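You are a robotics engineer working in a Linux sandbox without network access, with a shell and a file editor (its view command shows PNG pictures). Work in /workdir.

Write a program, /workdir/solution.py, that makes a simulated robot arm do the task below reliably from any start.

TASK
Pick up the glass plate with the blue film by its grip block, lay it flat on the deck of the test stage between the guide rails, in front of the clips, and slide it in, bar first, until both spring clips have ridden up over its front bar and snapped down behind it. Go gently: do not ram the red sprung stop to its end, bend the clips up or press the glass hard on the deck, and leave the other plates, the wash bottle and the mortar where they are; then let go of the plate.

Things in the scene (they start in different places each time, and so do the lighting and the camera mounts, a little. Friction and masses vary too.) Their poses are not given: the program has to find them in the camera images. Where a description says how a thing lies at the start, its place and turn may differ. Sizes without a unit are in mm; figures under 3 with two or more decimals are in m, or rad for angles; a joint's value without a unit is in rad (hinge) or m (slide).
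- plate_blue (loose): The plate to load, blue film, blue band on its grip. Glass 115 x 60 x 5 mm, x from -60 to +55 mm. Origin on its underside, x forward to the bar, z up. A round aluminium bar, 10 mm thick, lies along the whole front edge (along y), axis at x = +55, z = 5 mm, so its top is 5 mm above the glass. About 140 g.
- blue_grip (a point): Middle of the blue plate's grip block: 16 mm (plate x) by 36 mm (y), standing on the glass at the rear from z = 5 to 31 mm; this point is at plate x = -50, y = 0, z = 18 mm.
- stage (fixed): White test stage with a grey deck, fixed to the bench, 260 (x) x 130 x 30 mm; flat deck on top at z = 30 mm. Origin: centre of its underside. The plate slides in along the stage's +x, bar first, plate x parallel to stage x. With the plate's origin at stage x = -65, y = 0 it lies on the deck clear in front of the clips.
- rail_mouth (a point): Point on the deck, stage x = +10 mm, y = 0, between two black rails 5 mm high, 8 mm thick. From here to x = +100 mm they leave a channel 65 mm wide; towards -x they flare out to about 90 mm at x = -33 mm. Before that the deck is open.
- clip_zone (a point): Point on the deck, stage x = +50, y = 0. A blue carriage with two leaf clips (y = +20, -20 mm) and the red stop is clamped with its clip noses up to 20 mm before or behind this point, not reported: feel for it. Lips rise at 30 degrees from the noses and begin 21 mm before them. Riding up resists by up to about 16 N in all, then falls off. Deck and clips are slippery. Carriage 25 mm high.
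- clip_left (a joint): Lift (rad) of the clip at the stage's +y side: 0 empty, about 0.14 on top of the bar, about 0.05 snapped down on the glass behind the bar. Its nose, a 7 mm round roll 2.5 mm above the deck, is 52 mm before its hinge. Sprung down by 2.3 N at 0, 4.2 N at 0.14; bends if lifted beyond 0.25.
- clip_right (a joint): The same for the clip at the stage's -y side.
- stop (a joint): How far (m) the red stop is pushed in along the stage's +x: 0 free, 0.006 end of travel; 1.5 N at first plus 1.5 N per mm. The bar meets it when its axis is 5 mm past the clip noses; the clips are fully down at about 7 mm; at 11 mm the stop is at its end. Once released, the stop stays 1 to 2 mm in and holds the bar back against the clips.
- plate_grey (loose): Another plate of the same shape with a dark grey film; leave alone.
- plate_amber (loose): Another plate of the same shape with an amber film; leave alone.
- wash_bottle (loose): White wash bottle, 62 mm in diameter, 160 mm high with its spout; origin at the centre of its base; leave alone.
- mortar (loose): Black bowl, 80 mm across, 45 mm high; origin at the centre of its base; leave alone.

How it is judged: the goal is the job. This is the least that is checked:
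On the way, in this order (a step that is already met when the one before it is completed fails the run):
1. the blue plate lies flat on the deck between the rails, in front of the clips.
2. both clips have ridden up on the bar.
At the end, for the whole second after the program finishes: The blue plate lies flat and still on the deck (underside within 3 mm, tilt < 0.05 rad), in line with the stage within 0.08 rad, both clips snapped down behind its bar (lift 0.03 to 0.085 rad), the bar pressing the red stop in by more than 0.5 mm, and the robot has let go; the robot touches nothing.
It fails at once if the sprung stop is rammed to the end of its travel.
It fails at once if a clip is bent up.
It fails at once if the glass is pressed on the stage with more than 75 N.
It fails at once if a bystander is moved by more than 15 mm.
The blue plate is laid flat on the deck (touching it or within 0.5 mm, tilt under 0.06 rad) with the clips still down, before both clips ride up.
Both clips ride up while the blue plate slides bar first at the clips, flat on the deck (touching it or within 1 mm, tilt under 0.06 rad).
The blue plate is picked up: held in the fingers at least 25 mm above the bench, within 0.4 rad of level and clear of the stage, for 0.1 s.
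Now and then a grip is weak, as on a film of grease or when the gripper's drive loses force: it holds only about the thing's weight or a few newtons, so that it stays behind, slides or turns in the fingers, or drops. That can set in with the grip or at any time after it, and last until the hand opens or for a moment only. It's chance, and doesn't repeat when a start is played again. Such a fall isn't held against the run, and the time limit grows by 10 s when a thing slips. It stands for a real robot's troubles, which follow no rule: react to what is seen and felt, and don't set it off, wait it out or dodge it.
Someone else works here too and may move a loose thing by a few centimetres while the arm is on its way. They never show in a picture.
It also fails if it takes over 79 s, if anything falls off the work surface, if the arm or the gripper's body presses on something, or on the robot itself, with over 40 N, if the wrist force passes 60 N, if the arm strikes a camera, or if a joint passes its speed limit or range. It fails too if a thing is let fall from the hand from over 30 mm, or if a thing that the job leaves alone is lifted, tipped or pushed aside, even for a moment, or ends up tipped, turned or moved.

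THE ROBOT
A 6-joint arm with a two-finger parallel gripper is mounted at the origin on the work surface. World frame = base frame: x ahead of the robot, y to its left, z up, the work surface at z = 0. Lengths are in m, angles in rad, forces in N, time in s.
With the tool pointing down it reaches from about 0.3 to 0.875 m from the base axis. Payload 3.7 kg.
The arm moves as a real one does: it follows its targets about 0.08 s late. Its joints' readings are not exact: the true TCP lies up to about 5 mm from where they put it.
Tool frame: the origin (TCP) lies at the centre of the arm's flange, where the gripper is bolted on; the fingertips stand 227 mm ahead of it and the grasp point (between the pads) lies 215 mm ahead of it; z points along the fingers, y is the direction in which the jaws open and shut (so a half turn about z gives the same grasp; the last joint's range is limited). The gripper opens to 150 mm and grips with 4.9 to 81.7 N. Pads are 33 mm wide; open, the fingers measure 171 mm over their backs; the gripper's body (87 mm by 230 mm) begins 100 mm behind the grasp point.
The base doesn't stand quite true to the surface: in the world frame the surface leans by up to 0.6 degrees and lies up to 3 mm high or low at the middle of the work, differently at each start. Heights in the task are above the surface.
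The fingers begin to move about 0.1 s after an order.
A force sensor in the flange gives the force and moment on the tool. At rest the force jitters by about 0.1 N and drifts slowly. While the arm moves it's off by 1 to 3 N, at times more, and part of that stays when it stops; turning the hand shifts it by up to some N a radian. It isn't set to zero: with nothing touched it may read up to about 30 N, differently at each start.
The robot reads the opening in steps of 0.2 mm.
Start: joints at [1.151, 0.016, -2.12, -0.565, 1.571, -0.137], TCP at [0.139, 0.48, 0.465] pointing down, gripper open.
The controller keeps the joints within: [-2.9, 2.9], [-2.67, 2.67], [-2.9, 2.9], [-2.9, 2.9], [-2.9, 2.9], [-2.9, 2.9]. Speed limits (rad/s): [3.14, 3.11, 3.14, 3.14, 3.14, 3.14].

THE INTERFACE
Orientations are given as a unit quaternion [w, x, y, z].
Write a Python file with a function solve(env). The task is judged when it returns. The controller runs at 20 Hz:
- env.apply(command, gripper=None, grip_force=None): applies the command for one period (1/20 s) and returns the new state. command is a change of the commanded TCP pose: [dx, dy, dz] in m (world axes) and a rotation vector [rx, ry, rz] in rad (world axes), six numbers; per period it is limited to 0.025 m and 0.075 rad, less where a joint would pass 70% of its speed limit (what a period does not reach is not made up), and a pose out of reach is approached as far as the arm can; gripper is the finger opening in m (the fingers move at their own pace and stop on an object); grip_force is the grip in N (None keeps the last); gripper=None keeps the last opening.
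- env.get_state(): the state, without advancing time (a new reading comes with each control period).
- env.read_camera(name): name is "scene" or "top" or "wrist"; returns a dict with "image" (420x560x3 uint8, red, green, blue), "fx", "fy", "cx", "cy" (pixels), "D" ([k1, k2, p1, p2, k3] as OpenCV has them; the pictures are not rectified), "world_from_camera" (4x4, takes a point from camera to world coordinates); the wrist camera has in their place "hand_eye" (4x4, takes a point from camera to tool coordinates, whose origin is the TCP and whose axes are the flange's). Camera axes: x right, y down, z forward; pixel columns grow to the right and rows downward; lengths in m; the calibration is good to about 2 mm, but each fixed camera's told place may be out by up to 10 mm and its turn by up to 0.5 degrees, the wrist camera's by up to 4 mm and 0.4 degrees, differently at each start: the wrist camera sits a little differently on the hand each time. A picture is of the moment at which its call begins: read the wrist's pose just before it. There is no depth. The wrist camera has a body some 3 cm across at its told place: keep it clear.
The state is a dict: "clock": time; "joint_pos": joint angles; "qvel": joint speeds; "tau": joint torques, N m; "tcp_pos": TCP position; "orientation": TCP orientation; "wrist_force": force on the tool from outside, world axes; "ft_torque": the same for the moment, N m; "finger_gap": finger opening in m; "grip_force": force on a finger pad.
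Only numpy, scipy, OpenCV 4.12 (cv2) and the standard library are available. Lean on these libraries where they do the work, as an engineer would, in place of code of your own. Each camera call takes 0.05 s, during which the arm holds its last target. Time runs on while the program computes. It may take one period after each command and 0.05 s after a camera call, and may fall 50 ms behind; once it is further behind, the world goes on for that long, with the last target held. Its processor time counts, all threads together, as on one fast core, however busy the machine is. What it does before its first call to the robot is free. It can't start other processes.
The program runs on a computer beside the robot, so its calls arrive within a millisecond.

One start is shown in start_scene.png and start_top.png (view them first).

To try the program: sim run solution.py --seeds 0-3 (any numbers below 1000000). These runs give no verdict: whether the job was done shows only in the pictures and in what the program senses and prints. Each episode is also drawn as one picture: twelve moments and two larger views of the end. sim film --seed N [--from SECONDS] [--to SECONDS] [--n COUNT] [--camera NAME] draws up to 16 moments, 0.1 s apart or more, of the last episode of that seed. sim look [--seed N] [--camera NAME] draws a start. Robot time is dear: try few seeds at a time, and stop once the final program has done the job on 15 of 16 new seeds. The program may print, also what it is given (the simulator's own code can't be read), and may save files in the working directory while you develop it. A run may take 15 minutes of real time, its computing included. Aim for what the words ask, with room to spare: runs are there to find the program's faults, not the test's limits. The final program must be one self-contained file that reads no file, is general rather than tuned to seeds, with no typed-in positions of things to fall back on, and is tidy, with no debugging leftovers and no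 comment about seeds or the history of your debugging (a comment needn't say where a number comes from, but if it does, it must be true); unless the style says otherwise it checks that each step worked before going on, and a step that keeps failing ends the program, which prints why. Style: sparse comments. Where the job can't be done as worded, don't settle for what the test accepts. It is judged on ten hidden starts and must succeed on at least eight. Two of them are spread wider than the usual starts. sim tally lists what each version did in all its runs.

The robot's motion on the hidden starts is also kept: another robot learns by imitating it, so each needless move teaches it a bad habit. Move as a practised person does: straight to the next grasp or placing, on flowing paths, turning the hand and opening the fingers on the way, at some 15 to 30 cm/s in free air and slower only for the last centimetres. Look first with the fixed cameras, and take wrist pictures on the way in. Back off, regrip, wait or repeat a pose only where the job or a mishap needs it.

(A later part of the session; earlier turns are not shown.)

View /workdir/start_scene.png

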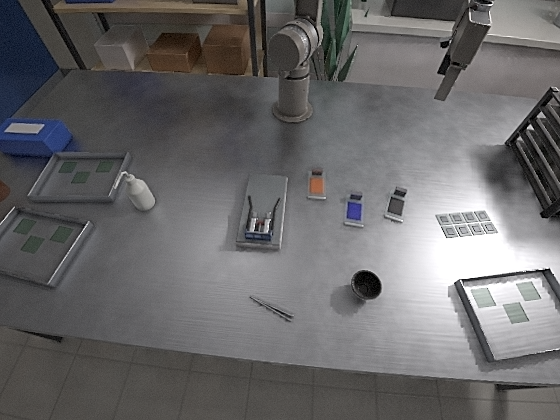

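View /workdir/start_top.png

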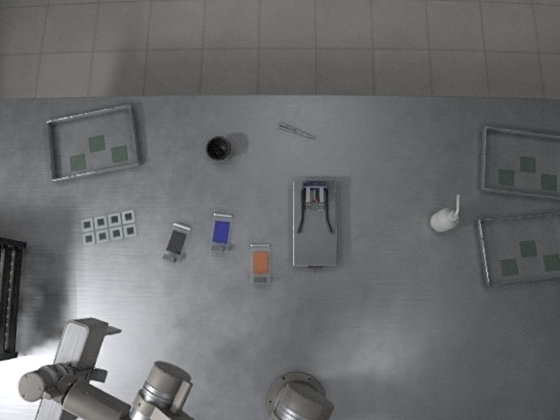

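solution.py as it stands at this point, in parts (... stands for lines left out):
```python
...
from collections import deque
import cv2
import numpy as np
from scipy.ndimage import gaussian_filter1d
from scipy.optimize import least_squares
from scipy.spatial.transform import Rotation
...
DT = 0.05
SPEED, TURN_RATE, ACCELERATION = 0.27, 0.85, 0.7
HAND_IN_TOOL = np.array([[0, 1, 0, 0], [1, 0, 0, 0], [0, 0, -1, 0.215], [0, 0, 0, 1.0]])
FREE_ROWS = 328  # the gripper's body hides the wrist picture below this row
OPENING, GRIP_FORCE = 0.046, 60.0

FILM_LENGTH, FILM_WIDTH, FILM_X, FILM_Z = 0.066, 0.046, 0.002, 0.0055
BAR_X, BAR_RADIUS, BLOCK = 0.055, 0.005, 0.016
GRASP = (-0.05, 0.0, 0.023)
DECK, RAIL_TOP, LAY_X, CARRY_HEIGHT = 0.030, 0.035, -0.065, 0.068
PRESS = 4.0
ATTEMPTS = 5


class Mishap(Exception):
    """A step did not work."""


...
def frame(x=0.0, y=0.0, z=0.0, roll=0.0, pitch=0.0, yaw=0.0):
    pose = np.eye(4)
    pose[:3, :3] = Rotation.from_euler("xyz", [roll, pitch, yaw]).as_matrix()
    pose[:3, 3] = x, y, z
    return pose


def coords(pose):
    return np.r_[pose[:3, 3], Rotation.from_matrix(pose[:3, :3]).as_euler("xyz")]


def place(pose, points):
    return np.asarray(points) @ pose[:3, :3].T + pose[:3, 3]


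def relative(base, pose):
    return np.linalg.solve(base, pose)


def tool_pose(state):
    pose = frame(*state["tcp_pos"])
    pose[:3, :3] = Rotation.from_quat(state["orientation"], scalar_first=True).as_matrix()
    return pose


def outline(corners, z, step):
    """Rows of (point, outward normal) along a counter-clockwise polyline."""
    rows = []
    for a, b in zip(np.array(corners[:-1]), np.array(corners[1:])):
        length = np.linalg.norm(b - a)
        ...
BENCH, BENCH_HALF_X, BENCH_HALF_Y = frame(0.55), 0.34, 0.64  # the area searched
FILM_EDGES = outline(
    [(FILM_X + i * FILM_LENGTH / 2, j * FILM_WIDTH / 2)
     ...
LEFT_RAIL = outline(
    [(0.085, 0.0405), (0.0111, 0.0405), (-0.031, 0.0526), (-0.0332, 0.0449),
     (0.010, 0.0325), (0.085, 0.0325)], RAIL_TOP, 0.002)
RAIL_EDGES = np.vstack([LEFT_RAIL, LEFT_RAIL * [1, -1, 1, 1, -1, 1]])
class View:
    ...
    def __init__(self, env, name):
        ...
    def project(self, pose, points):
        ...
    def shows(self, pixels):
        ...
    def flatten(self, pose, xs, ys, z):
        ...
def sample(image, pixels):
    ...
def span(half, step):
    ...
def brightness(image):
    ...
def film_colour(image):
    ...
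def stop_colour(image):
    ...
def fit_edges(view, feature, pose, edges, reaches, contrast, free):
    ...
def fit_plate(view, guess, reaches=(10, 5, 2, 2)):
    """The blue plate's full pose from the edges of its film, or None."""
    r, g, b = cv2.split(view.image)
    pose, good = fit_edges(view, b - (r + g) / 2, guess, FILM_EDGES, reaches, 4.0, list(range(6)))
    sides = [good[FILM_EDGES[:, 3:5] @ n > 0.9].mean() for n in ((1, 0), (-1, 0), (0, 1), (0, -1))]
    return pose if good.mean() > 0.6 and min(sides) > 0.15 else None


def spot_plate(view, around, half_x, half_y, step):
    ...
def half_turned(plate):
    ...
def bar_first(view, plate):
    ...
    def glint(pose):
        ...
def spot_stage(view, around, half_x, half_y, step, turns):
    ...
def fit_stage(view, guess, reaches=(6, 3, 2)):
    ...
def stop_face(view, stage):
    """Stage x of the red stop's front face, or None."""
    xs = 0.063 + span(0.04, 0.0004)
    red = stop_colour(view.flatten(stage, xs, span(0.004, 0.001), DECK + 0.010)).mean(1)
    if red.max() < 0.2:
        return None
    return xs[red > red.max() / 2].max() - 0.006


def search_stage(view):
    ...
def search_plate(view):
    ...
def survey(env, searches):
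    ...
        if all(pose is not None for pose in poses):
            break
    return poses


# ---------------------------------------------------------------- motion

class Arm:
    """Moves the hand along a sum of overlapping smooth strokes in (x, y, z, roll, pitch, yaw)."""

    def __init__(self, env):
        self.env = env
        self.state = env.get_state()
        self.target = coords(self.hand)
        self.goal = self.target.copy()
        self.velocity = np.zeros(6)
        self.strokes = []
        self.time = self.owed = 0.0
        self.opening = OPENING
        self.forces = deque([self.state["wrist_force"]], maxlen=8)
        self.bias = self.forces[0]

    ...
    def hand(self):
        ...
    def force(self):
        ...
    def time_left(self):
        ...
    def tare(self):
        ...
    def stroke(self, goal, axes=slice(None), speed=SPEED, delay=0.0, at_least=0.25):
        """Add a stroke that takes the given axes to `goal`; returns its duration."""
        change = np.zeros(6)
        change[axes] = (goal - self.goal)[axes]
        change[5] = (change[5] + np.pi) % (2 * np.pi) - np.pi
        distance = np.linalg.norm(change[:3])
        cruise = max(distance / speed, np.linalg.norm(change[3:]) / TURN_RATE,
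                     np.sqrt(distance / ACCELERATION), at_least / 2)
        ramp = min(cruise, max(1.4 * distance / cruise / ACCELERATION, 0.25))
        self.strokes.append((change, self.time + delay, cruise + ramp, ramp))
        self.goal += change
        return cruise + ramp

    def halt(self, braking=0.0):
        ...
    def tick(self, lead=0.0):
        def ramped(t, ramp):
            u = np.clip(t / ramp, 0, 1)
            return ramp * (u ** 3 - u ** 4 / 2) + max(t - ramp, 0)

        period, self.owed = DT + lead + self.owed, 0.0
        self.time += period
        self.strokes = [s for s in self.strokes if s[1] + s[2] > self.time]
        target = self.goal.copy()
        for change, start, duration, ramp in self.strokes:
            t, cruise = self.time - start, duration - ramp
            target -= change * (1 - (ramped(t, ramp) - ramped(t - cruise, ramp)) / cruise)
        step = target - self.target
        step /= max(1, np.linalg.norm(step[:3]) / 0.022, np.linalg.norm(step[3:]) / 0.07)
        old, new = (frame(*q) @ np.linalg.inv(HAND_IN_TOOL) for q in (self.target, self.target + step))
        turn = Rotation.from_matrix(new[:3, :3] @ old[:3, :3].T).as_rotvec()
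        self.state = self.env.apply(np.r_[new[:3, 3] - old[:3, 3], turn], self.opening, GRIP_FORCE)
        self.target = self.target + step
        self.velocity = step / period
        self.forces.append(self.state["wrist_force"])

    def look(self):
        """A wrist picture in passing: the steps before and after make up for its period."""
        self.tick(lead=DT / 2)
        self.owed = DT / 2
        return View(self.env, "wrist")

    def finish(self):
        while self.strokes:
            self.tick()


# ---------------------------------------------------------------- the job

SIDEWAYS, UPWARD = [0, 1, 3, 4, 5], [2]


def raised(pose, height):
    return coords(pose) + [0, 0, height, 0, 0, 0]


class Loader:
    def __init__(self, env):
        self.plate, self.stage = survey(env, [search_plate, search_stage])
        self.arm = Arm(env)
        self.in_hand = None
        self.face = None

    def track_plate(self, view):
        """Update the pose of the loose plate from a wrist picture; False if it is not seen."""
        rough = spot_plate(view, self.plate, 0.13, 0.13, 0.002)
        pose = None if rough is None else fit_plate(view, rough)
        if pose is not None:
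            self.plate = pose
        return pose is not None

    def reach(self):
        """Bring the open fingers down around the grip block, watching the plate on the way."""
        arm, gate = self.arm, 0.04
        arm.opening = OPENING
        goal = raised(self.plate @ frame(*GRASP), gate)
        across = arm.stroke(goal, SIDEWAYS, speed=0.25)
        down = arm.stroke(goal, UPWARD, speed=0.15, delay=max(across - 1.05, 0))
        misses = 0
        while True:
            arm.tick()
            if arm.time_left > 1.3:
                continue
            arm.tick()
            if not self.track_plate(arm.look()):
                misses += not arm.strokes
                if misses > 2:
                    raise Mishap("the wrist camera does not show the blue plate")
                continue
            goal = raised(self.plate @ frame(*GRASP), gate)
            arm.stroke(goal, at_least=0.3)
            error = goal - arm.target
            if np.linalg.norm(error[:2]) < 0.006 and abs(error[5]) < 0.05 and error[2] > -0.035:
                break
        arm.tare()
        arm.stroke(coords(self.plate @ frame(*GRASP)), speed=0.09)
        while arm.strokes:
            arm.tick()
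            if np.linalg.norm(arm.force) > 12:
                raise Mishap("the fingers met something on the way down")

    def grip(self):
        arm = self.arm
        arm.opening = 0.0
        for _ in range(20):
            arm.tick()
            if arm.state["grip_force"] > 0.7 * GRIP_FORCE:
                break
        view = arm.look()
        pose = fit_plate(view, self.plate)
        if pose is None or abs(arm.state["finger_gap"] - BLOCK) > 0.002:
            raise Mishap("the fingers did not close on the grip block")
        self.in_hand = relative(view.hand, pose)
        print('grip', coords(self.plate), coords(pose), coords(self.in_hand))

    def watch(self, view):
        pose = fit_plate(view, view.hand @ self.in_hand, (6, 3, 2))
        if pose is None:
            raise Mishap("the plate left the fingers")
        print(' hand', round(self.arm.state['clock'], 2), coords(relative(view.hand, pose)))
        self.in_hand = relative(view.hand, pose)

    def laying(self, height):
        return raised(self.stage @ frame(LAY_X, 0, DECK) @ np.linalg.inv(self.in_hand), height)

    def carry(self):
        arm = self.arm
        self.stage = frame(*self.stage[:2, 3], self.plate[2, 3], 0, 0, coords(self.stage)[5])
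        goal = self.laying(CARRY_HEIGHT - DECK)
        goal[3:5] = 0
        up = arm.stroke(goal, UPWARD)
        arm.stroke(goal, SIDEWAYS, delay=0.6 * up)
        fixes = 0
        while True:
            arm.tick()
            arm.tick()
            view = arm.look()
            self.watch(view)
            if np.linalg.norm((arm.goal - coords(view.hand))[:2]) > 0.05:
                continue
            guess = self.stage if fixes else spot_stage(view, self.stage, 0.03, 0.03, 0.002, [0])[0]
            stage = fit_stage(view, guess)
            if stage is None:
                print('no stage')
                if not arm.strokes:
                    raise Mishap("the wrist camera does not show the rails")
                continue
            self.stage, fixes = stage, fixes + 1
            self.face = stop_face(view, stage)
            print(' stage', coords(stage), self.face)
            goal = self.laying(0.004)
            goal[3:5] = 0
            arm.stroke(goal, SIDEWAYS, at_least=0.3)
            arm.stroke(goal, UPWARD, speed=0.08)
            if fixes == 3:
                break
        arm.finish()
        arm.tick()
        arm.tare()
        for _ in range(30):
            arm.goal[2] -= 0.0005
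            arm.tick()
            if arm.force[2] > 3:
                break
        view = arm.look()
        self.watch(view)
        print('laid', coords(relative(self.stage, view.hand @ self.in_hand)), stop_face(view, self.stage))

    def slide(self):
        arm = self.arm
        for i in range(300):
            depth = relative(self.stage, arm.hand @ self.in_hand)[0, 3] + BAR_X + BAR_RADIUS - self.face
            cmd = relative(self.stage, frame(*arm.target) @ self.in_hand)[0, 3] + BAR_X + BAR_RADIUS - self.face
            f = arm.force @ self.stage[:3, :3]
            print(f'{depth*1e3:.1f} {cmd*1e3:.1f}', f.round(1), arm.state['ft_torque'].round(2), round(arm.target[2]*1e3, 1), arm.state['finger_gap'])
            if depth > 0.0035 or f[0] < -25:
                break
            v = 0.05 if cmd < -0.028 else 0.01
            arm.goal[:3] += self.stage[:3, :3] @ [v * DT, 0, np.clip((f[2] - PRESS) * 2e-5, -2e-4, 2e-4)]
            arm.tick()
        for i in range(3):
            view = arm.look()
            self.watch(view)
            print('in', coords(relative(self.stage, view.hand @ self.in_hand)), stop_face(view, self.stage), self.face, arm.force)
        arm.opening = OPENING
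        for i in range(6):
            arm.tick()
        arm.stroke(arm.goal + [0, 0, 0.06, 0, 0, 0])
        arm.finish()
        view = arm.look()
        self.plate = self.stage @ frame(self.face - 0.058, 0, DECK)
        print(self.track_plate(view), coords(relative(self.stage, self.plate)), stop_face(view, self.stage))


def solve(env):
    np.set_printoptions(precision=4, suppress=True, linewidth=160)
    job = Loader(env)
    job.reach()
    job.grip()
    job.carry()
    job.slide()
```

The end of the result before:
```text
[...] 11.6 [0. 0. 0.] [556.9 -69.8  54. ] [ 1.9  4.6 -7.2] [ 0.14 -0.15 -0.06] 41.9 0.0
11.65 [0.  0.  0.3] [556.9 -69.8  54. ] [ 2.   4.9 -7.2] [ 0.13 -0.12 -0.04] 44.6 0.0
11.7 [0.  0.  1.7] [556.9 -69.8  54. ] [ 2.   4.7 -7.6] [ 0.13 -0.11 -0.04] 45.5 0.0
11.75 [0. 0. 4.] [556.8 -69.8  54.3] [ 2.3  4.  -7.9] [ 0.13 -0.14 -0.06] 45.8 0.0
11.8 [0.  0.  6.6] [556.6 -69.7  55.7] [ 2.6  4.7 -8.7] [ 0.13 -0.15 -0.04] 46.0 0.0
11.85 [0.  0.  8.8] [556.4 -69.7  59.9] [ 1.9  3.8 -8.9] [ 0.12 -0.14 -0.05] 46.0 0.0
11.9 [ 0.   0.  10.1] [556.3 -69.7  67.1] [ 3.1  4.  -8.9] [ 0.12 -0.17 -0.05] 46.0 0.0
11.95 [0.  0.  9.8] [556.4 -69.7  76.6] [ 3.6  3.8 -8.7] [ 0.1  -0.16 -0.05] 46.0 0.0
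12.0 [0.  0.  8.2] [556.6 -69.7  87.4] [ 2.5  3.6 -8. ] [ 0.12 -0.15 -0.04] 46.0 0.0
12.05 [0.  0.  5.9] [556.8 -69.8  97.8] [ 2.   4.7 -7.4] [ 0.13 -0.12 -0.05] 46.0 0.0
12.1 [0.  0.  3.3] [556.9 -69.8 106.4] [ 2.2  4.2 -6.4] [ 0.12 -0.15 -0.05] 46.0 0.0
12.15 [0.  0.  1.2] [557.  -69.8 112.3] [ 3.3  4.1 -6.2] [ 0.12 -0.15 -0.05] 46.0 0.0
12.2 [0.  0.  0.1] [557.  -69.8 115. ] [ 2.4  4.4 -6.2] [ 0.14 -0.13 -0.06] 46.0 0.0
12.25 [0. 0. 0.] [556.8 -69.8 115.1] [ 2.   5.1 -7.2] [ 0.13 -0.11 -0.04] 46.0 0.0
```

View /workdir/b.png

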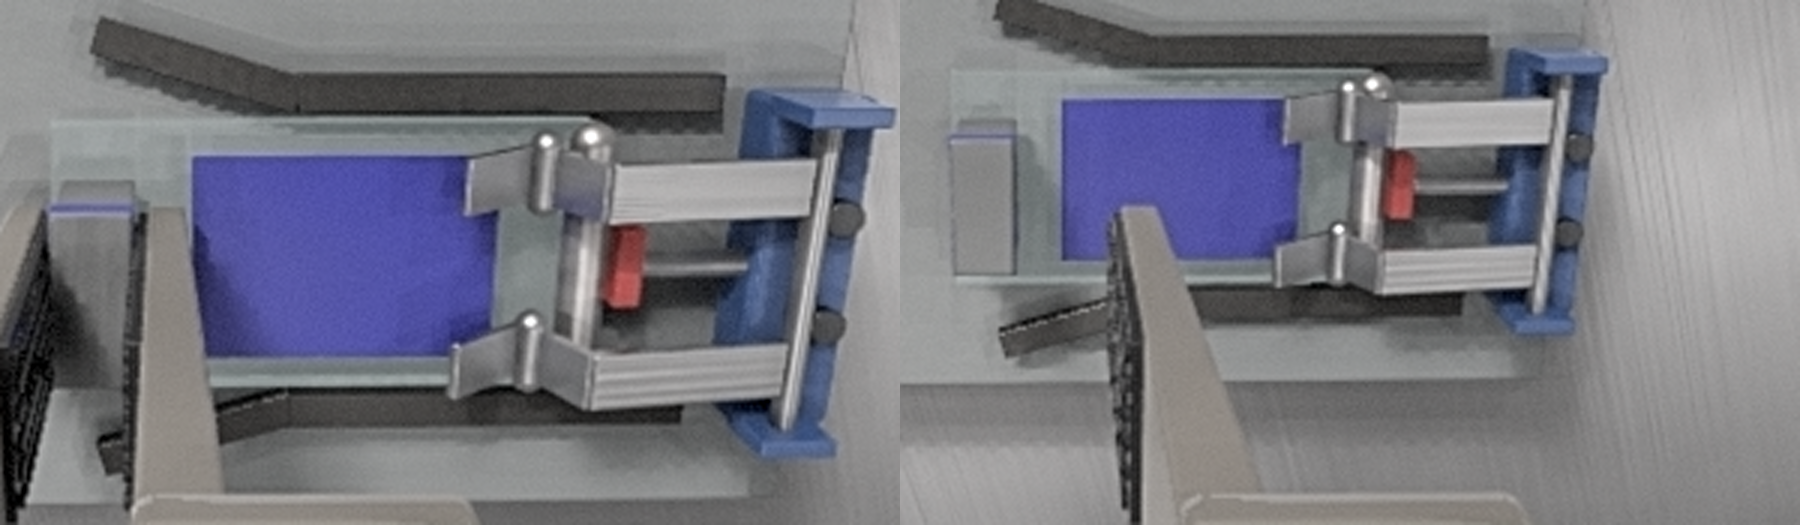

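```bash
cd /workdir; python3 - <<'E'
s=open('solution.py').read()
s=s[:s.index('# ---------------------------------------------------------------- the job')]
s=s.replace('''    if red.max() < 0.2:
        return None
    return xs[red > red.max() / 2].max() - 0.006
''','''    half = red.max() / 2
    back = np.flatnonzero(red >= half)[-1]
    if half < 0.06 or back == len(xs) - 1:
        return None
    return np.interp(half, red[[back + 1, back]], xs[[back + 1, back]]) - STOP_THICKNESS
''')
s=s.replace("PRESS = 4.0\n","STOP_THICKNESS = 0.006\nHOVER = 0.04  # above the grasp: the fingertips clear the grip block\nPRESS = 5.0\n")
s=s.replace("good.mean() > 0.6 and min(sides) > 0.15","good.mean() > 0.5 and min(sides) > 0.15")
s=s.replace('''        change[5] = (change[5] + np.pi) % (2 * np.pi) - np.pi
''','')
s=s.replace('''def coords(pose):
    return np.r_[pose[:3, 3], Rotation.from_matrix(pose[:3, :3]).as_euler("xyz")]
''','''def coords(pose):
    """(x, y, z, roll, pitch, yaw), with the yaw wrapped where the last joint cannot turn."""
    roll, pitch, yaw = Rotation.from_matrix(pose[:3, :3]).as_euler("xyz")
    return np.r_[pose[:3, 3], roll, pitch, yaw - 2 * np.pi * (yaw > 1.9)]


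def tilt(pose):
    return np.arccos(min(pose[2, 2], 1.0))


def levelled(pose):
    """The pose without a tilt that is too small to be measured well."""
    return frame(*coords(pose) * [1, 1, 1, 0, 0, 1]) if tilt(pose) < 0.06 else pose


def raised(pose, height):
    return coords(pose) + [0, 0, height, 0, 0, 0]
''')
s=s.replace('''    def __init__(self, env):
        self.env = env
        self.state''','''    def __init__(self, env):
        self.env = env
        self.guard = None
        self.state''')
s=s.replace('''        self.forces.append(self.state["wrist_force"])

''','''        self.forces.append(self.state["wrist_force"])
        if self.guard:
            self.guard()

''')
s=s.replace('''    def look(self):
        """A wrist picture in passing: the steps before and after make up for its period."""
        self.tick(lead=DT / 2)
''','''    def look(self, after=0):
        """A wrist picture in passing: the steps before and after make up for its period."""
        for _ in range(after):
            self.tick()
        self.tick(lead=DT / 2)
''')
s=s.replace("class Arm:","SIDEWAYS, UPWARD = [0, 1, 3, 4, 5], [2]\n\n\nclass Arm:")
s+='''# ---------------------------------------------------------------- the job

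class Loader:
    def __init__(self, env):
        self.env = env
        self.plate, self.stage = survey(env, [search_plate, search_stage])
        if self.plate is None or self.stage is None:
            raise Mishap("the fixed cameras do not show the blue plate and the stage")
        self.arm = Arm(env)
        self.in_hand = None
        self.slipped = False
        self.face = None  # stage x of the free stop, known once the stage is seen close up

    def run(self):
        for attempt in range(ATTEMPTS):
            try:
                if attempt:
                    self.let_go()
                    self.find_again()
                if not self.seated():
                    self.reach()
                    self.grip()
                    if not self.in_channel():
                        self.carry()
                    self.slide()
                self.withdraw()
                return
            except Mishap as mishap:
                print(f"{self.arm.state['clock']:.1f} s: {mishap}")
                self.arm.guard = None
                self.arm.halt(braking=0.15)
        self.let_go()
        raise Mishap(f"no success in {ATTEMPTS} attempts")

    def depth(self, plate):
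        """How far the bar of a plate at this pose has pushed the stop in."""
        return relative(self.stage, plate)[0, 3] + BAR_X + BAR_RADIUS - self.face

    def in_channel(self):
        if self.face is None:
            return False
        x, y, z, roll, pitch, yaw = coords(relative(self.stage, self.plate))
        return (x > LAY_X - 0.025 and abs(y) < 0.008 and abs(z - DECK) < 0.005
                and np.hypot(roll, pitch) < 0.06 and abs(yaw) < 0.1)

    def seated(self):
        return self.in_channel() and self.depth(self.plate) > -0.001

    def track_plate(self, view, radius=0.13):
        """Update the pose of the loose plate from a wrist picture; False if it is not seen."""
        around = frame(*coords(self.plate) * [1, 1, 1, 0, 0, 1])
        pose = spot_plate(view, around, radius, radius, 0.002)
        if pose is not None:
            pose = fit_plate(view, pose)
        if pose is not None:
            self.plate = levelled(pose)
        return pose is not None

    def watch_fingertips(self):
        if np.linalg.norm(self.arm.force) > 12:
            raise Mishap("the fingers met something on the way down")

    def watch_jaws(self):
        gap, squeeze = self.arm.state["finger_gap"], self.arm.state["grip_force"]
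        if gap < BLOCK - 0.004:
            self.in_hand = None
            raise Mishap("the plate left the fingers")
        if gap > BLOCK + 0.0015 or squeeze < GRIP_FORCE / 3:
            self.slipped = True

    def watch_plate(self, view):
        pose = fit_plate(view, view.hand @ self.in_hand)
        if pose is None:
            self.slipped = True
            return
        pose = relative(view.hand, pose)
        shift = coords(relative(self.in_hand, pose))
        print('  hand', round(self.arm.state['clock'], 2), (shift * 1e3).round(1)) #DBG
        if np.linalg.norm(shift[:3]) > 0.003 or np.linalg.norm(shift[3:]) > 0.07:
            self.in_hand, self.slipped = levelled(pose), True

    def head_for_plate(self):
        """Plan a path to just above the grip block, rising first if the hand is low."""
        arm = self.arm
        goal = coords(self.plate @ frame(*GRASP) @ frame(z=HOVER))
        if arm.goal[2] < goal[2]:
            arm.stroke(goal, SIDEWAYS, delay=0.7 * arm.stroke(goal, UPWARD))
        else:
            across = arm.stroke(goal, SIDEWAYS, speed=0.25)
            arm.stroke(goal, UPWARD, speed=0.14, delay=max(across - (arm.goal[2] - goal[2]) / 0.14, 0))

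    def lined_up(self, pose):
        """Whether the hand at `pose` can go straight down around the grip block."""
        error = coords(relative(self.plate @ frame(*GRASP), pose))
        return np.hypot(*error[:2]) < 0.007 and np.linalg.norm(error[3:]) < 0.08

    def reach(self):
        """Bring the open fingers down around the grip block, watching the plate on the way."""
        arm = self.arm
        if not self.lined_up(arm.hand):
            self.head_for_plate()
        while arm.time_left > 1.3:
            arm.tick()
        arm.guard = self.watch_fingertips
        arm.tare()
        descending, misses, deadline = False, 0, arm.time + 8
        while not descending or arm.hand[2, 3] - arm.goal[2] > 0.03:
            if misses > 2 or arm.time > deadline:
                raise Mishap("the wrist camera has lost the blue plate")
            if not self.track_plate(arm.look(after=1 if descending else 2)):
                misses += not arm.strokes
                continue
            print('  plate', round(arm.state['clock'], 2), coords(self.plate)) #DBG
            grasp = self.plate @ frame(*GRASP)
            if descending and not self.lined_up(frame(*arm.goal)):
                descending = False
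                arm.halt(braking=0.1)
                self.head_for_plate()
            elif descending or (self.lined_up(frame(*arm.target))
                                and arm.target[2] - grasp[2, 3] < HOVER + 0.035):
                descending = True
                arm.stroke(coords(grasp), speed=0.08)
            else:
                arm.stroke(coords(grasp @ frame(z=HOVER)), at_least=0.3)
        arm.finish()
        arm.guard = None

    def grip(self):
        arm = self.arm
        arm.opening = 0.0
        for _ in range(10):
            arm.tick()
            if arm.state["finger_gap"] < BLOCK + 0.001:
                break
        view = arm.look()
        pose = fit_plate(view, self.plate)
        if pose is None or abs(arm.state["finger_gap"] - BLOCK) > 0.002:
            raise Mishap("the fingers did not close on the grip block")
        in_hand = levelled(relative(view.hand, pose))
        print('  grip', coords(relative(view.hand, pose)), arm.state['finger_gap'], arm.state['grip_force']) #DBG
        if np.abs(place(in_hand, GRASP)).max() > 0.009:
            raise Mishap("the grip block is not in the middle of the pads")
        self.plate, self.in_hand, self.slipped = levelled(pose), in_hand, False
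        arm.guard = self.watch_jaws

    def holding_at(self, plate, height=0.0):
        """Hand coordinates that hold the plate at `height` above the pose `plate`."""
        return raised(plate @ np.linalg.inv(self.in_hand), height)

    def carry(self):
        """Lift the plate over to the stage and lay it on the deck, sighting the rails on the way."""
        arm = self.arm
        if self.face is None and abs(self.plate[2, 3]) < 0.012:
            self.stage[2, 3] = self.plate[2, 3]
        spot = self.stage @ frame(LAY_X, 0, DECK)
        goal = self.holding_at(spot, CARRY_HEIGHT - DECK)
        arm.stroke(goal, SIDEWAYS, delay=0.6 * arm.stroke(goal, UPWARD, speed=0.16))
        sighted, misses = False, 0
        while not sighted or arm.target[2] - arm.goal[2] > 0.012:
            view = arm.look(after=2)
            self.watch_plate(view)
            here = place(view.hand @ self.in_hand, [0, 0, 0])
            to_go, gone = (np.hypot(*(pose[:2, 3] - here[:2])) for pose in (spot, self.plate))
            if self.slipped and gone < min(to_go, 0.06):
                self.put_back()
                raise Mishap("the plate slipped in the fingers as it was lifted")
            if to_go > 0.05:
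                continue
            if self.sight_stage(view, search=not sighted):
                spot = self.stage @ frame(LAY_X, 0, DECK)
                goal = self.holding_at(spot, 0.009)
                arm.stroke(goal, UPWARD, speed=0.08, delay=max(arm.time_left - 0.4, 0) * (not sighted))
                arm.stroke(goal, SIDEWAYS, at_least=0.3)
                sighted = True
            elif not arm.strokes:
                misses += 1
                if misses > 3:
                    self.put_back()
                    raise Mishap("the wrist camera does not show the rails and the stop")
        self.touch_down()
        view = arm.look()
        self.watch_plate(view)
        self.sight_stage(view)
        self.plate = view.hand @ self.in_hand
        print('  laid', coords(relative(self.stage, self.plate)), arm.force) #DBG
        if self.slipped:
            raise Mishap("the plate slipped in the fingers on the way")
        if not self.in_channel():
            raise Mishap("the plate does not lie flat between the rails")

    def sight_stage(self, view, search=False):
        guess = self.stage
        if search:
            guess, _ = spot_stage(view, guess, 0.03, 0.03, 0.002, span(0.06, 0.03))
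        stage = fit_stage(view, guess)
        face = None if stage is None else stop_face(view, stage)
        print('  stage', round(self.arm.state['clock'], 2), None if stage is None else coords(stage), face) #DBG
        if face is not None:
            self.stage, self.face = stage, face
        return face is not None

    def touch_down(self):
        """Let the planned descent run on into a creep until the plate bears on something."""
        arm = self.arm
        arm.tare()
        arm.stroke(arm.goal - [0, 0, 0.028, 0, 0, 0], speed=0.018)
        while arm.force[2] < 4:
            if not arm.strokes:
                raise Mishap("the plate found nothing to rest on")
            arm.tick()
        arm.halt()
        arm.goal[2] = max(arm.goal[2], arm.hand[2, 3] - 0.0006)

    def put_back(self):
        """Set the plate down where it was picked up."""
        arm = self.arm
        arm.halt(braking=0.15)
        goal = self.holding_at(self.plate, 0.009)
        across = arm.stroke(goal, SIDEWAYS)
        far = np.hypot(*(goal - arm.target)[:2]) > 0.02
        arm.stroke(goal, UPWARD, speed=0.12, delay=max(across - 0.3, 0) * far)
        while arm.time_left > 0.2:
            arm.tick()
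        self.touch_down()

    def slide(self):
        """Push the plate along the deck until the clips are felt to ride up, let go and land."""
        arm = self.arm
        if not arm.strokes and arm.force[2] < 3:
            arm.tare()
        axes = self.stage[:3, :3]
        start = relative(self.stage, frame(*arm.goal) @ self.in_hand)
        arm.stroke(self.holding_at(self.stage @ frame(start[0, 3])), SIDEWAYS, at_least=0.4)
        speed, peak, trough = 0.0, 0.0, np.inf
        for _ in range(300):
            push, side, support = arm.force @ axes * [-1, 1, 1]
            depth = self.depth(arm.hand @ self.in_hand)
            print(f'  {depth*1e3:.1f} {push:.1f} {side:.1f} {support:.1f} z {arm.goal[2]*1e3:.1f}') #DBG
            if self.slipped or push > 26 or support > 35:
                self.ease_off()
                raise Mishap("the grip gave way while pushing" if self.slipped else "the plate jammed")
            at_clips = depth > -0.026
            peak = max(peak, push) * at_clips
            if peak > 5 and push < peak / 3 and depth > -0.008:
                trough = min(trough, push)
            if push > max(trough + 4, 2) or depth > 0.003:
                return
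            wanted = 0.01 if depth > -0.005 else np.clip(5 * (-0.024 - depth), 0.022, 0.08)
            speed = min(wanted, speed + 0.02)
            # The clips' push tips the hand onto the bar; giving way then would lift the plate later.
            rise = np.clip(3e-5 * (support - PRESS), -2e-4, 0.0 if at_clips else 2e-4)
            sway = 4e-5 * (side - np.clip(side, -3, 3))
            arm.goal[:3] += axes @ [speed * DT, sway, rise]
            arm.tick()
        raise Mishap("the plate does not slide")

    def ease_off(self):
        """Back out until the clips no longer press the plate against the fingers."""
        arm, forward = self.arm, self.stage[:3, 0]
        arm.guard = None
        for _ in range(25):
            if arm.force @ forward > -2.5:
                break
            arm.goal[:3] -= 0.001 * forward
            arm.tick()

    def let_go(self):
        arm = self.arm
        arm.guard = None
        if self.in_hand is not None:
            self.plate = levelled(arm.hand @ self.in_hand)
        self.in_hand, arm.opening = None, OPENING
        for _ in range(20):
            arm.tick()
            if arm.state["finger_gap"] > BLOCK + 0.012 and not arm.strokes:
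                break

    def find_again(self):
        """Find the plate after a mishap: from here, then from higher up, then with the fixed cameras."""
        arm = self.arm
        for height in (None, 0.12, 0.22):
            if height is not None:
                arm.stroke(np.r_[0, 0, max(height, arm.goal[2]), 0, 0, 0], UPWARD)
                arm.finish()
            view = arm.look(after=2)
            for z in (self.plate[2, 3], 0.0, DECK):
                self.plate[:3, 3] = *view.hand[:2, 3], z
                if self.track_plate(view, radius=0.25):
                    self.plate = bar_first(view, self.plate)
                    return
        plate, = survey(self.env, [search_plate])
        if plate is None:
            raise Mishap("no camera shows the blue plate")
        self.plate = plate

    def withdraw(self):
        """Let go, rise clear of the grip block and check that the plate stays under the clips."""
        arm = self.arm
        self.let_go()
        arm.stroke(raised(self.plate @ frame(*GRASP), 0.05), UPWARD, speed=0.15)
        arm.finish()
        view = arm.look()
        if not (self.track_plate(view) and self.seated()):
            raise Mishap("the plate did not stay under the clips")
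        print('  end', coords(relative(self.stage, self.plate)), stop_face(view, self.stage) - self.face) #DBG
        print(f"Loaded: the bar holds the stop {1000 * self.depth(self.plate):.1f} mm in.")


def solve(env):
    np.set_printoptions(precision=4, suppress=True, linewidth=160) #DBG
    try:
        Loader(env).run()
    except Mishap as mishap:
        print(f"Stopped: {mishap}.")
'''
open('work.py','w').write(s)
E
cat > mk.sh <<'E'
grep -v '#DBG' work.py > solution.py; cat work.py rec.txt > dev.py
E
sh mk.sh; sim run dev.py --seeds 1-4 > o.txt; grep -vE '^ +-?[0-9.]+ -?[0-9.]+ -?[0-9.]+ -?[0-9.]+ z' o.txt;  grep -E '^ +-?[0-9.]+ -?[0-9.]+ -?[0-9.]+ -?[0-9.]+ z' o.txt | awk '{printf "%s|%s|%s|%s|%s  ", $1,$2,$3,$4,$6}'
```

```text
seed 1: ran (11.4 s)
  peaks (forces smoothed over 0.04 s; joint_speed as a share of its limit): {'wrist_N': 18.62, 'joint_speed': 0.32}
  printed:
      plate 1.35 [ 0.5646  0.2988 -0.0041  0.      0.      0.2521]
      plate 1.55 [ 0.5649  0.2986 -0.0044  0.      0.      0.2538]
      plate 1.75 [ 0.5647  0.2988 -0.0034  0.      0.      0.2524]
      plate 1.95 [ 0.5651  0.2985 -0.0039  0.      0.      0.252 ]
      plate 2.15 [ 0.5651  0.2986 -0.0031  0.      0.      0.2519]
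      plate 2.3 [ 0.5653  0.2984 -0.0035  0.      0.      0.2508]
      plate 2.45 [ 0.565   0.2988 -0.0017  0.      0.      0.251 ]
      plate 2.6 [ 0.565   0.2989 -0.0015  0.      0.      0.249 ]
      grip [ 0.0485 -0.0011 -0.0239 -0.0051  0.0121  0.0005] 0.015753 59.89330351352692
      hand 3.55 [ 0.  -0.   0.  -4.7  8.6  0.6]
      hand 3.75 [ 0.  -0.1 -0.2 -2.9  8.1  0.6]
      hand 3.95 [ 0.1 -0.2 -0.3 -0.3 14.1 -1.2]
      hand 4.15 [ 0.1 -0.2 -0.5 -0.5 12.7  0. ]
      hand 4.35 [ 0.1 -0.3 -0.5 -2.7  9.6  0.6]
      hand 4.55 [ 0.1 -0.3 -0.5 -2.8 10.8  0.4]
      hand 4.75 [ 0.2 -0.4 -1.  -7.4  9.1  0.6]
      hand 4.95 [ 0.1 -0.2 -0.5 -6.2 10.   0.1]
      hand 5.15 [ 0.1 -0.2 -0.4 -0.9  9.8  0.8]
      hand 5.35 [ 0.1 -0.2 -0.5 -3.1  6.6  1.3]
      hand 5.55 [ 0.1 -0.2 -0.5 -3.   5.8  1.8]
      hand 5.75 [ 0.1 -0.2 -0.5 -2.5  5.5  1.5]
      hand 5.95 [ 0.   0.1  0.2  0.9 13.3 -0.4]
      stage 5.95 [ 0.5731 -0.1811 -0.0038  0.      0.      0.2838] 0.055100515885998486
      hand 6.15 [ 0.1 -0.1 -0.2  0.2  7.8  0.4]
      stage 6.15 [ 0.5735 -0.1807 -0.0035  0.      0.      0.2819] 0.054602170351561743
      hand 6.35 [ 0.1 -0.  -0.1 -1.   8.3  0.3]
      stage 6.35 [ 0.5734 -0.1805 -0.0029  0.      0.      0.2803] 0.05445870080617795
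      hand 7.1 [ 0.1  0.1 -0.1  4.6  7.9  1.7]
      stage 7.1 [ 0.5733 -0.1806 -0.0026  0.      0.      0.2815] 0.0543410011833332
      laid [-0.0638 -0.0003  0.0314 -0.0016 -0.0032 -0.0011] [-1.8442  0.4605 16.1235]
      end [-0.0045  0.0011  0.0305  0.      0.     -0.0034] 0.0011367476132399523
    Loaded: the bar holds the stop 1.1 mm in.
    data/run_1799214898518673407.pkl
seed 2: ran (11.41 s, 0.06 s of it while the program computed)
  peaks (forces smoothed over 0.04 s; joint_speed as a share of its limit): {'wrist_N': 24.64, 'joint_speed': 0.28}; upsets: ['plate_blue was moved 19 mm at 1.6 s']
  printed:
      plate 1.26 [ 0.5233  0.353  -0.0026  0.      0.      0.1113]
      plate 1.46 [ 0.5239  0.3527 -0.0039  0.      0.      0.1141]
      plate 1.66 [ 0.5406  0.3441 -0.0038  0.      0.      0.1125]
      plate 1.86 [ 0.5405  0.3445 -0.0029  0.      0.      0.1115]
      plate 2.06 [ 0.5399  0.3447 -0.0029  0.0765 -0.0049  0.1152]
      plate 2.21 [ 0.5396  0.3451 -0.0023  0.      0.      0.1107]
      plate 2.36 [ 0.5394  0.3449 -0.0015  0.      0.      0.1146]
      plate 2.51 [ 0.5395  0.345  -0.0017  0.      0.      0.1134]
      grip [ 0.0523 -0.0009 -0.0235  0.0163 -0.0136  0.0011] 0.015753 59.98784065246582
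      hand 3.46 [ -0.1   0.1   0.3  18.6 -13.8  -2. ]
      hand 3.66 [ -0.1   0.1   0.4  21.9 -13.   -0.7]
      hand 3.86 [ -0.1  -0.    0.1  18.6 -12.6  -0.8]
      hand 4.06 [ -0.1   0.    0.1  17.  -11.4  -1.3]
      hand 4.26 [-0.1  0.   0.2 16.9 -6.  -0.9]
      hand 4.46 [ -0.1   0.    0.2  18.  -10.4   0.1]
      hand 4.66 [-0.1  0.   0.1 12.7 -7.  -1.5]
      hand 4.86 [-0.1  0.1  0.3 14.1 -6.1 -1.1]
      hand 5.06 [-0.1  0.1  0.3 13.3 -9.1 -0. ]
      hand 5.26 [-0.1  0.   0.2  7.6 -5.5 -1.4]
      hand 5.46 [-0.2  0.3  0.8 14.4 -0.4 -2.5]
      stage 5.46 None None
      hand 5.66 [-0.2  0.1  0.4  8.  -6.  -1.7]
      stage 5.66 [ 0.5991 -0.0911 -0.0078  0.      0.     -0.2432] 0.06689764015951206
      hand 5.86 [ -0.1   0.    0.1   3.5 -12.3  -0.3]
      stage 5.86 [ 0.5992 -0.0907 -0.0077  0.      0.     -0.2401] 0.06646047678191391
      hand 6.06 [-0.2  0.1  0.4  6.8 -6.9 -1.6]
      stage 6.06 [ 0.5991 -0.0903 -0.0069  0.      0.     -0.2439] 0.06645839777201705
      hand 6.26 [-0.2  0.2  0.6  8.8 -6.5 -1.7]
      stage 6.26 [ 0.5994 -0.0907 -0.0071  0.      0.     -0.2451] 0.06677010177484675
      hand 6.96 [ -0.1   0.1  -0.3  15.  -20.9   2.1]
      stage 6.96 [ 0.5993 -0.0903 -0.006   0.      0.     -0.2423] 0.06670326128308487
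      laid [-0.0631  0.0004  0.0316  0.0016 -0.0048 -0.0028] [-2.4202  1.2619 17.7678]
      end [0.0068 0.0009 0.0306 0.     0.     0.0001] 0.0003345610612701527
    Loaded: the bar holds the stop 0.0 mm in.
    data/run_1799214905598924246.pkl
seed 3: ran (10.95 s)
  peaks (forces smoothed over 0.04 s; joint_speed as a share of its limit): {'wrist_N': 23.1, 'joint_speed': 0.25}; upsets: ['plate_blue was moved 25 mm at 1.7 s']
  printed:
      plate 1.75 [ 0.5449  0.166  -0.0052  0.      0.      0.0642]
      plate 1.95 [ 0.5451  0.166  -0.0053  0.      0.      0.0675]
      plate 2.15 [ 0.5452  0.1661 -0.0046  0.      0.      0.0679]
      plate 2.35 [ 0.5453  0.1663 -0.0043  0.      0.      0.0676]
      plate 2.55 [ 0.5454  0.1663 -0.004   0.      0.      0.0657]
      plate 2.7 [ 0.5456  0.1661 -0.0041  0.      0.      0.0682]
      plate 2.85 [ 0.5457  0.1662 -0.0037  0.      0.      0.0678]
      plate 3.0 [ 0.5458  0.1662 -0.0037  0.      0.      0.0691]
      grip [ 0.0515  0.0001 -0.0228  0.007  -0.0056  0.0015] 0.015753 59.99233067035675
      hand 3.95 [-0.   0.   0.   7.8 -5.4  0.2]
      hand 4.15 [ 0.  -0.  -0.1  8.2 -5.9  0.4]
      hand 4.35 [ 0.1 -0.2 -0.5  8.3 -7.3  1. ]
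      hand 4.55 [ 0.1 -0.2 -0.6  9.8 -8.   1.3]
      hand 4.75 [ 0.1 -0.2 -0.5  9.  -5.8  0.2]
      hand 4.95 [ 0.1 -0.2 -0.6  8.4 -9.9  2. ]
      hand 5.15 [ 0.1 -0.2 -0.5  9.9 -4.5  0.4]
      hand 5.35 [ 0.1 -0.2 -0.5  4.5 -2.2  0.2]
      hand 5.55 [ 0.  -0.   0.  11.2 -3.4  0.3]
      hand 5.75 [  0.1  -0.2  -0.5   4.6 -12.8   2.7]
      stage 5.75 [ 0.5779 -0.1342 -0.0056  0.      0.      0.0538] 0.045903667705651706
      hand 5.95 [  0.1  -0.2  -0.4   7.1 -12.5   3.1]
      stage 5.95 [ 0.5779 -0.1339 -0.0051  0.      0.      0.0524] 0.045802386603698175
      hand 6.15 [  0.1  -0.1  -0.3   9.1 -12.3   3.4]
      stage 6.15 [ 0.5782 -0.1344 -0.006   0.      0.      0.0555] 0.04646301877766358
      hand 6.9 [ 0.   0.   0.  15.1 -7.9  3.5]
      stage 6.9 [ 0.5785 -0.135  -0.0065  0.      0.      0.0593] 0.04699528122152798
      laid [-0.0638  0.0007  0.0321 -0.0005 -0.0046 -0.0034] [-2.7269  1.0872 16.9899]
      end [-0.0137  0.      0.0318  0.      0.     -0.004 ] 9.274596760932424e-05
    Loaded: the bar holds the stop -0.7 mm in.
    data/run_1799214898125104153.pkl
seed 4: ran (10.9 s)
  peaks (forces smoothed over 0.04 s; joint_speed as a share of its limit): {'wrist_N': 24.73, 'joint_speed': 0.33}
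  printed:
      plate 1.35 [ 0.5472  0.2979 -0.0062  0.      0.      0.3381]
      plate 1.55 [ 0.5469  0.2981 -0.0056  0.      0.      0.3366]
      plate 1.75 [ 0.5465  0.2984 -0.0047  0.      0.      0.3348]
      plate 1.95 [ 0.5466  0.2983 -0.0051  0.      0.      0.3358]
      plate 2.15 [ 0.5463  0.2985 -0.0037  0.      0.      0.3356]
      plate 2.3 [ 0.5465  0.2983 -0.0041  0.      0.      0.336 ]
      plate 2.45 [ 0.5466  0.2983 -0.0041  0.      0.      0.335 ]
      plate 2.6 [ 0.5467  0.2983 -0.004   0.      0.      0.339 ]
      grip [ 0.0515  0.     -0.0225  0.0061 -0.0031  0.0032] 0.015753 59.847065806388855
      hand 3.55 [-0.   0.   0.1  6.  -0.8 -0.5]
      hand 3.75 [ 0.1 -0.   0.   8.2 -2.4  0.2]
      hand 3.95 [ 0.1 -0.1 -0.2  7.9  1.1 -0.2]
      hand 4.15 [ 0.1 -0.1 -0.4  7.3 -2.6  0.9]
      hand 4.35 [ 0.1 -0.1 -0.4  8.7 -1.7  1.2]
      hand 4.55 [ 0.1 -0.2 -0.6  6.5 -5.   2. ]
      hand 4.75 [ 0.1 -0.1 -0.3  7.8 -0.5  1.5]
      hand 4.95 [ 0.1 -0.1 -0.4  6.6 -1.6  2.3]
      hand 5.15 [ 0.1 -0.2 -0.4 -3.   2.8  0.9]
      hand 5.35 [-0.1  0.2  0.3  5.1  7.7 -1.6]
      stage 5.35 [ 0.6043 -0.0926 -0.004   0.      0.     -0.2393] 0.06574305547204855
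      hand 5.55 [ 0.  -0.1 -0.2 -3.6 -0.3 -0.1]
      stage 5.55 [ 0.6043 -0.0931 -0.0053  0.      0.     -0.2354] 0.06642755226750655
      hand 5.75 [-0.1  0.1  0.2  0.5  5.4 -0.9]
      stage 5.75 [ 0.6045 -0.0931 -0.0052  0.      0.     -0.2374] 0.06667806825049899
      hand 6.45 [-0.1  0.1  0.2 -2.8  6.9 -1.5]
      stage 6.45 [ 0.6047 -0.0934 -0.0052  0.      0.     -0.2346] 0.06673509857302827
      laid [-0.0638  0.0007  0.0327  0.0007 -0.005  -0.0025] [-2.8117  0.501  17.9154]
      end [ 0.0067 -0.0003  0.0296  0.      0.     -0.0017] 3.017670066610134e-05
    Loaded: the bar holds the stop 0.0 mm in.
    data/run_1799214898851686716.pkl
seed 1 drawn, picture: /workdir/pics/film_19_1.png
seed 2 drawn, picture: /workdir/pics/film_19_2.png
seed 3 drawn, picture: /workdir/pics/film_19_3.png
seed 4 drawn, picture: /workdir/pics/film_19_4.png
4 run
-58.1|1.6|1.0|16.1|52.0  -58.4|-0.4|-1.5|4.6|52.2  -58.2|1.7|-0.9|6.6|52.2  -57.1|1.1|-1.0|1.6|52.2  -55.1|1.3|-0.8|0.4|52.1  -51.7|0.3|-0.6|-0.3|52.0  -47.5|0.1|0.0|0.0|51.8  -43.1|-0.1|-0.2|0.5|51.7  -38.8|0.7|-0.6|1.3|51.6  -34.6|-0.1|-0.2|1.8|51.4  -30.7|0.0|-1.1|2.9|51.4  -27.4|-0.3|-0.6|3.4|51.3  -25.1|0.0|-1.1|5.1|51.2  -23.7|0.6|-0.4|6.5|51.2  -22.7|1.0|0.1|6.7|51.2  -21.9|1.0|-0.4|6.6|51.2  -21.1|2.3|-0.5|8.2|51.2  -20.4|6.5|0.5|12.8|51.2  -19.7|7.3|0.4|11.7|51.2  -18.8|7.8|-0.0|12.1|51.2  -17.8|8.0|0.1|12.5|51.2  -16.9|8.5|0.4|12.4|51.2  -15.9|10.0|0.4|12.8|51.2  -14.9|10.9|-0.0|13.9|51.2  -14.0|11.9|-0.3|14.1|51.2  -13.0|12.4|0.0|15.0|51.2  -12.1|12.5|-0.0|14.1|51.2  -11.0|12.1|-0.5|14.3|51.2  -9.8|9.4|-0.4|11.5|51.2  -8.4|6.8|-0.5|8.6|51.2  -6.9|4.7|-1.0|7.1|51.2  -5.5|2.7|-1.2|5.7|51.2  -4.0|0.4|-1.0|4.5|51.2  -2.6|-1.5|-0.8|2.8|51.2  -1.3|-3.1|-0.9|2.6|51.2  -0.5|-2.4|-0.5|4.0|51.1  0.0|-1.7|-0.6|5.0|51.1  0.5|-1.6|-0.4|5.8|51.1  0.9|-1.5|-0.2|6.2|51.1  1.1|2.6|1.3|10.8|51.1  -69.8|2.7|0.6|17.8|48.3  -70.4|-0.6|0.1|5.2|48.5  -70.3|2.5|-0.2|9.1|48.5  -69.4|1.1|0.3|3.4|48.6  -67.5|1.8|0.4|1.6|48.5  -64.2|1.2|-0.1|-0.2|48.4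  -59.9|0.2|-0.0|-0.2|48.3  -55.4|0.4|1.0|-0.3|48.1  -51.1|0.4|-0.1|1.0|48.0  -46.8|0.8|0.1|2.4|47.9  -42.7|0.7|0.0|3.5|47.8  -38.6|1.2|-0.2|5.4|47.7  -34.6|0.5|0.0|6.1|47.7  -30.8|0.1|-0.0|4.6|47.8  -27.6|0.4|-0.1|4.2|47.8  -25.4|1.2|-0.1|5.6|47.7  -23.9|1.7|0.2|7.0|47.7  -23.0|2.2|-0.0|8.0|47.7  -22.1|4.4|-0.1|11.3|47.7  -21.3|8.2|-0.2|16.4|47.7  -20.5|8.1|-0.1|16.3|47.7  -19.5|8.9|0.4|16.8|47.7  -18.5|9.4|0.3|17.7|47.7  -17.5|10.7|0.1|18.1|47.7  -16.4|11.7|0.2|18.6|47.7  -15.4|12.8|0.1|19.5|47.7  -14.4|13.9|0.3|20.4|47.7  -13.4|15.0|-0.1|21.6|47.7  -12.3|13.4|0.0|21.0|47.7  -11.2|10.5|0.2|17.8|47.7  -10.0|8.5|-0.2|14.9|47.7  -8.7|6.6|-0.1|12.5|47.7  -7.4|4.4|-0.3|10.8|47.7  -6.1|2.6|-0.0|9.3|47.7  -4.8|1.1|-0.1|7.1|47.7  -3.6|-0.9|0.0|5.1|47.7  -2.6|-2.9|-0.6|4.5|47.7  -1.9|-3.2|0.1|4.5|47.7  -1.4|-1.9|0.2|6.5|47.7  -1.0|-1.6|0.5|6.6|47.7  -0.6|-1.5|0.5|6.8|47.7  -0.1|-1.7|0.5|6.7|47.7  0.3|5.3|0.4|14.0|47.7  -50.8|2.7|1.2|17.0|47.5  -51.1|-0.4|-0.5|5.8|47.7  -51.1|2.1|0.5|8.1|47.8  -50.2|1.5|-0.2|3.4|47.9  -48.2|0.8|0.0|1.5|47.8  -44.9|0.6|-0.0|1.9|47.7  -40.6|0.3|-0.4|1.3|47.6  -36.2|0.9|-0.1|1.0|47.5  -31.9|1.1|-0.1|3.2|47.4  -28.0|0.8|0.1|4.0|47.3  -25.2|1.4|0.1|5.9|47.3  -23.5|1.1|-0.4|7.6|47.3  -22.6|4.7|-0.2|10.9|47.3  -21.9|7.9|-0.1|15.3|47.3  -21.1|8.1|-0.2|14.9|47.3  -20.2|8.7|-0.0|15.3|47.3  -19.2|9.5|0.2|15.6|47.3  -18.2|10.4|-0.3|16.3|47.3  -17.1|11.1|-0.1|17.4|47.3  -16.1|12.4|-0.0|18.5|47.3  -15.1|13.2|0.3|19.6|47.3  -14.1|14.3|0.4|20.1|47.3  -13.1|14.0|-0.2|20.2|47.3  -11.9|10.9|-0.3|16.7|47.3  -10.6|8.5|-0.5|13.9|47.3  -9.3|6.4|-1.1|11.6|47.3  -7.9|4.3|-0.5|9.9|47.3  -6.6|2.7|-0.6|9.1|47.3  -5.3|0.3|-0.9|7.2|47.3  -4.0|-1.1|-1.4|5.7|47.3  -2.7|-2.8|-0.7|3.7|47.3  -1.8|-1.2|-0.7|6.4|47.3  -1.2|-1.1|-0.8|7.0|47.3  -0.8|0.2|-0.2|8.4|47.3  -0.5|5.5|0.9|14.9|47.3  -70.5|2.9|-0.2|17.9|49.1  -71.0|-0.6|-0.1|6.2|49.3  -70.9|2.6|0.4|10.5|49.4  -70.0|0.9|-0.5|3.8|49.5  -68.1|0.5|-0.4|1.3|49.5  -64.9|0.5|0.2|0.4|49.4  -60.6|0.7|0.6|-0.2|49.2  -56.1|0.1|0.2|-0.1|49.1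  -51.8|-0.3|0.4|1.2|48.9  -47.5|0.6|0.5|3.7|48.8  -43.4|0.7|-0.2|4.4|48.8  -39.4|1.2|0.4|5.1|48.8  -35.4|1.2|-0.2|5.0|48.8  -31.6|0.3|-0.5|4.4|48.8  -28.2|0.1|-0.1|4.0|48.7  -25.7|0.4|0.3|4.9|48.7  -24.2|0.0|0.3|6.7|48.7  -23.2|1.3|0.4|7.6|48.7  -22.4|3.6|0.4|10.5|48.7  -21.7|6.8|0.1|13.5|48.7  -20.9|9.2|0.1|15.4|48.7  -19.9|9.4|0.2|16.0|48.7  -19.0|10.1|0.3|16.2|48.7  -17.9|11.1|0.4|16.9|48.7  -16.9|11.7|0.2|17.7|48.7  -15.9|12.6|0.5|18.6|48.7  -14.9|13.3|0.5|19.7|48.7  -13.9|14.6|0.6|21.3|48.7  -12.8|14.3|1.1|20.6|48.7  -11.8|14.2|1.4|20.1|48.7  -10.6|10.9|1.4|16.2|48.7  -9.3|7.9|0.9|13.5|48.7  -8.0|6.2|0.3|11.2|48.7  -6.7|4.1|0.3|9.6|48.7  -5.5|1.9|0.7|7.6|48.7  -4.2|0.3|0.9|6.5|48.7  -3.0|-1.1|1.0|4.6|48.7  -2.0|-2.4|0.7|3.0|48.7  -1.3|-1.2|0.7|5.0|48.6  -0.8|-0.8|0.5|5.6|48.6  -0.4|-0.7|0.3|5.8|48.6  0.1|0.7|0.3|7.6|48.6  0.3|6.6|-0.4|14.0|48.6
```

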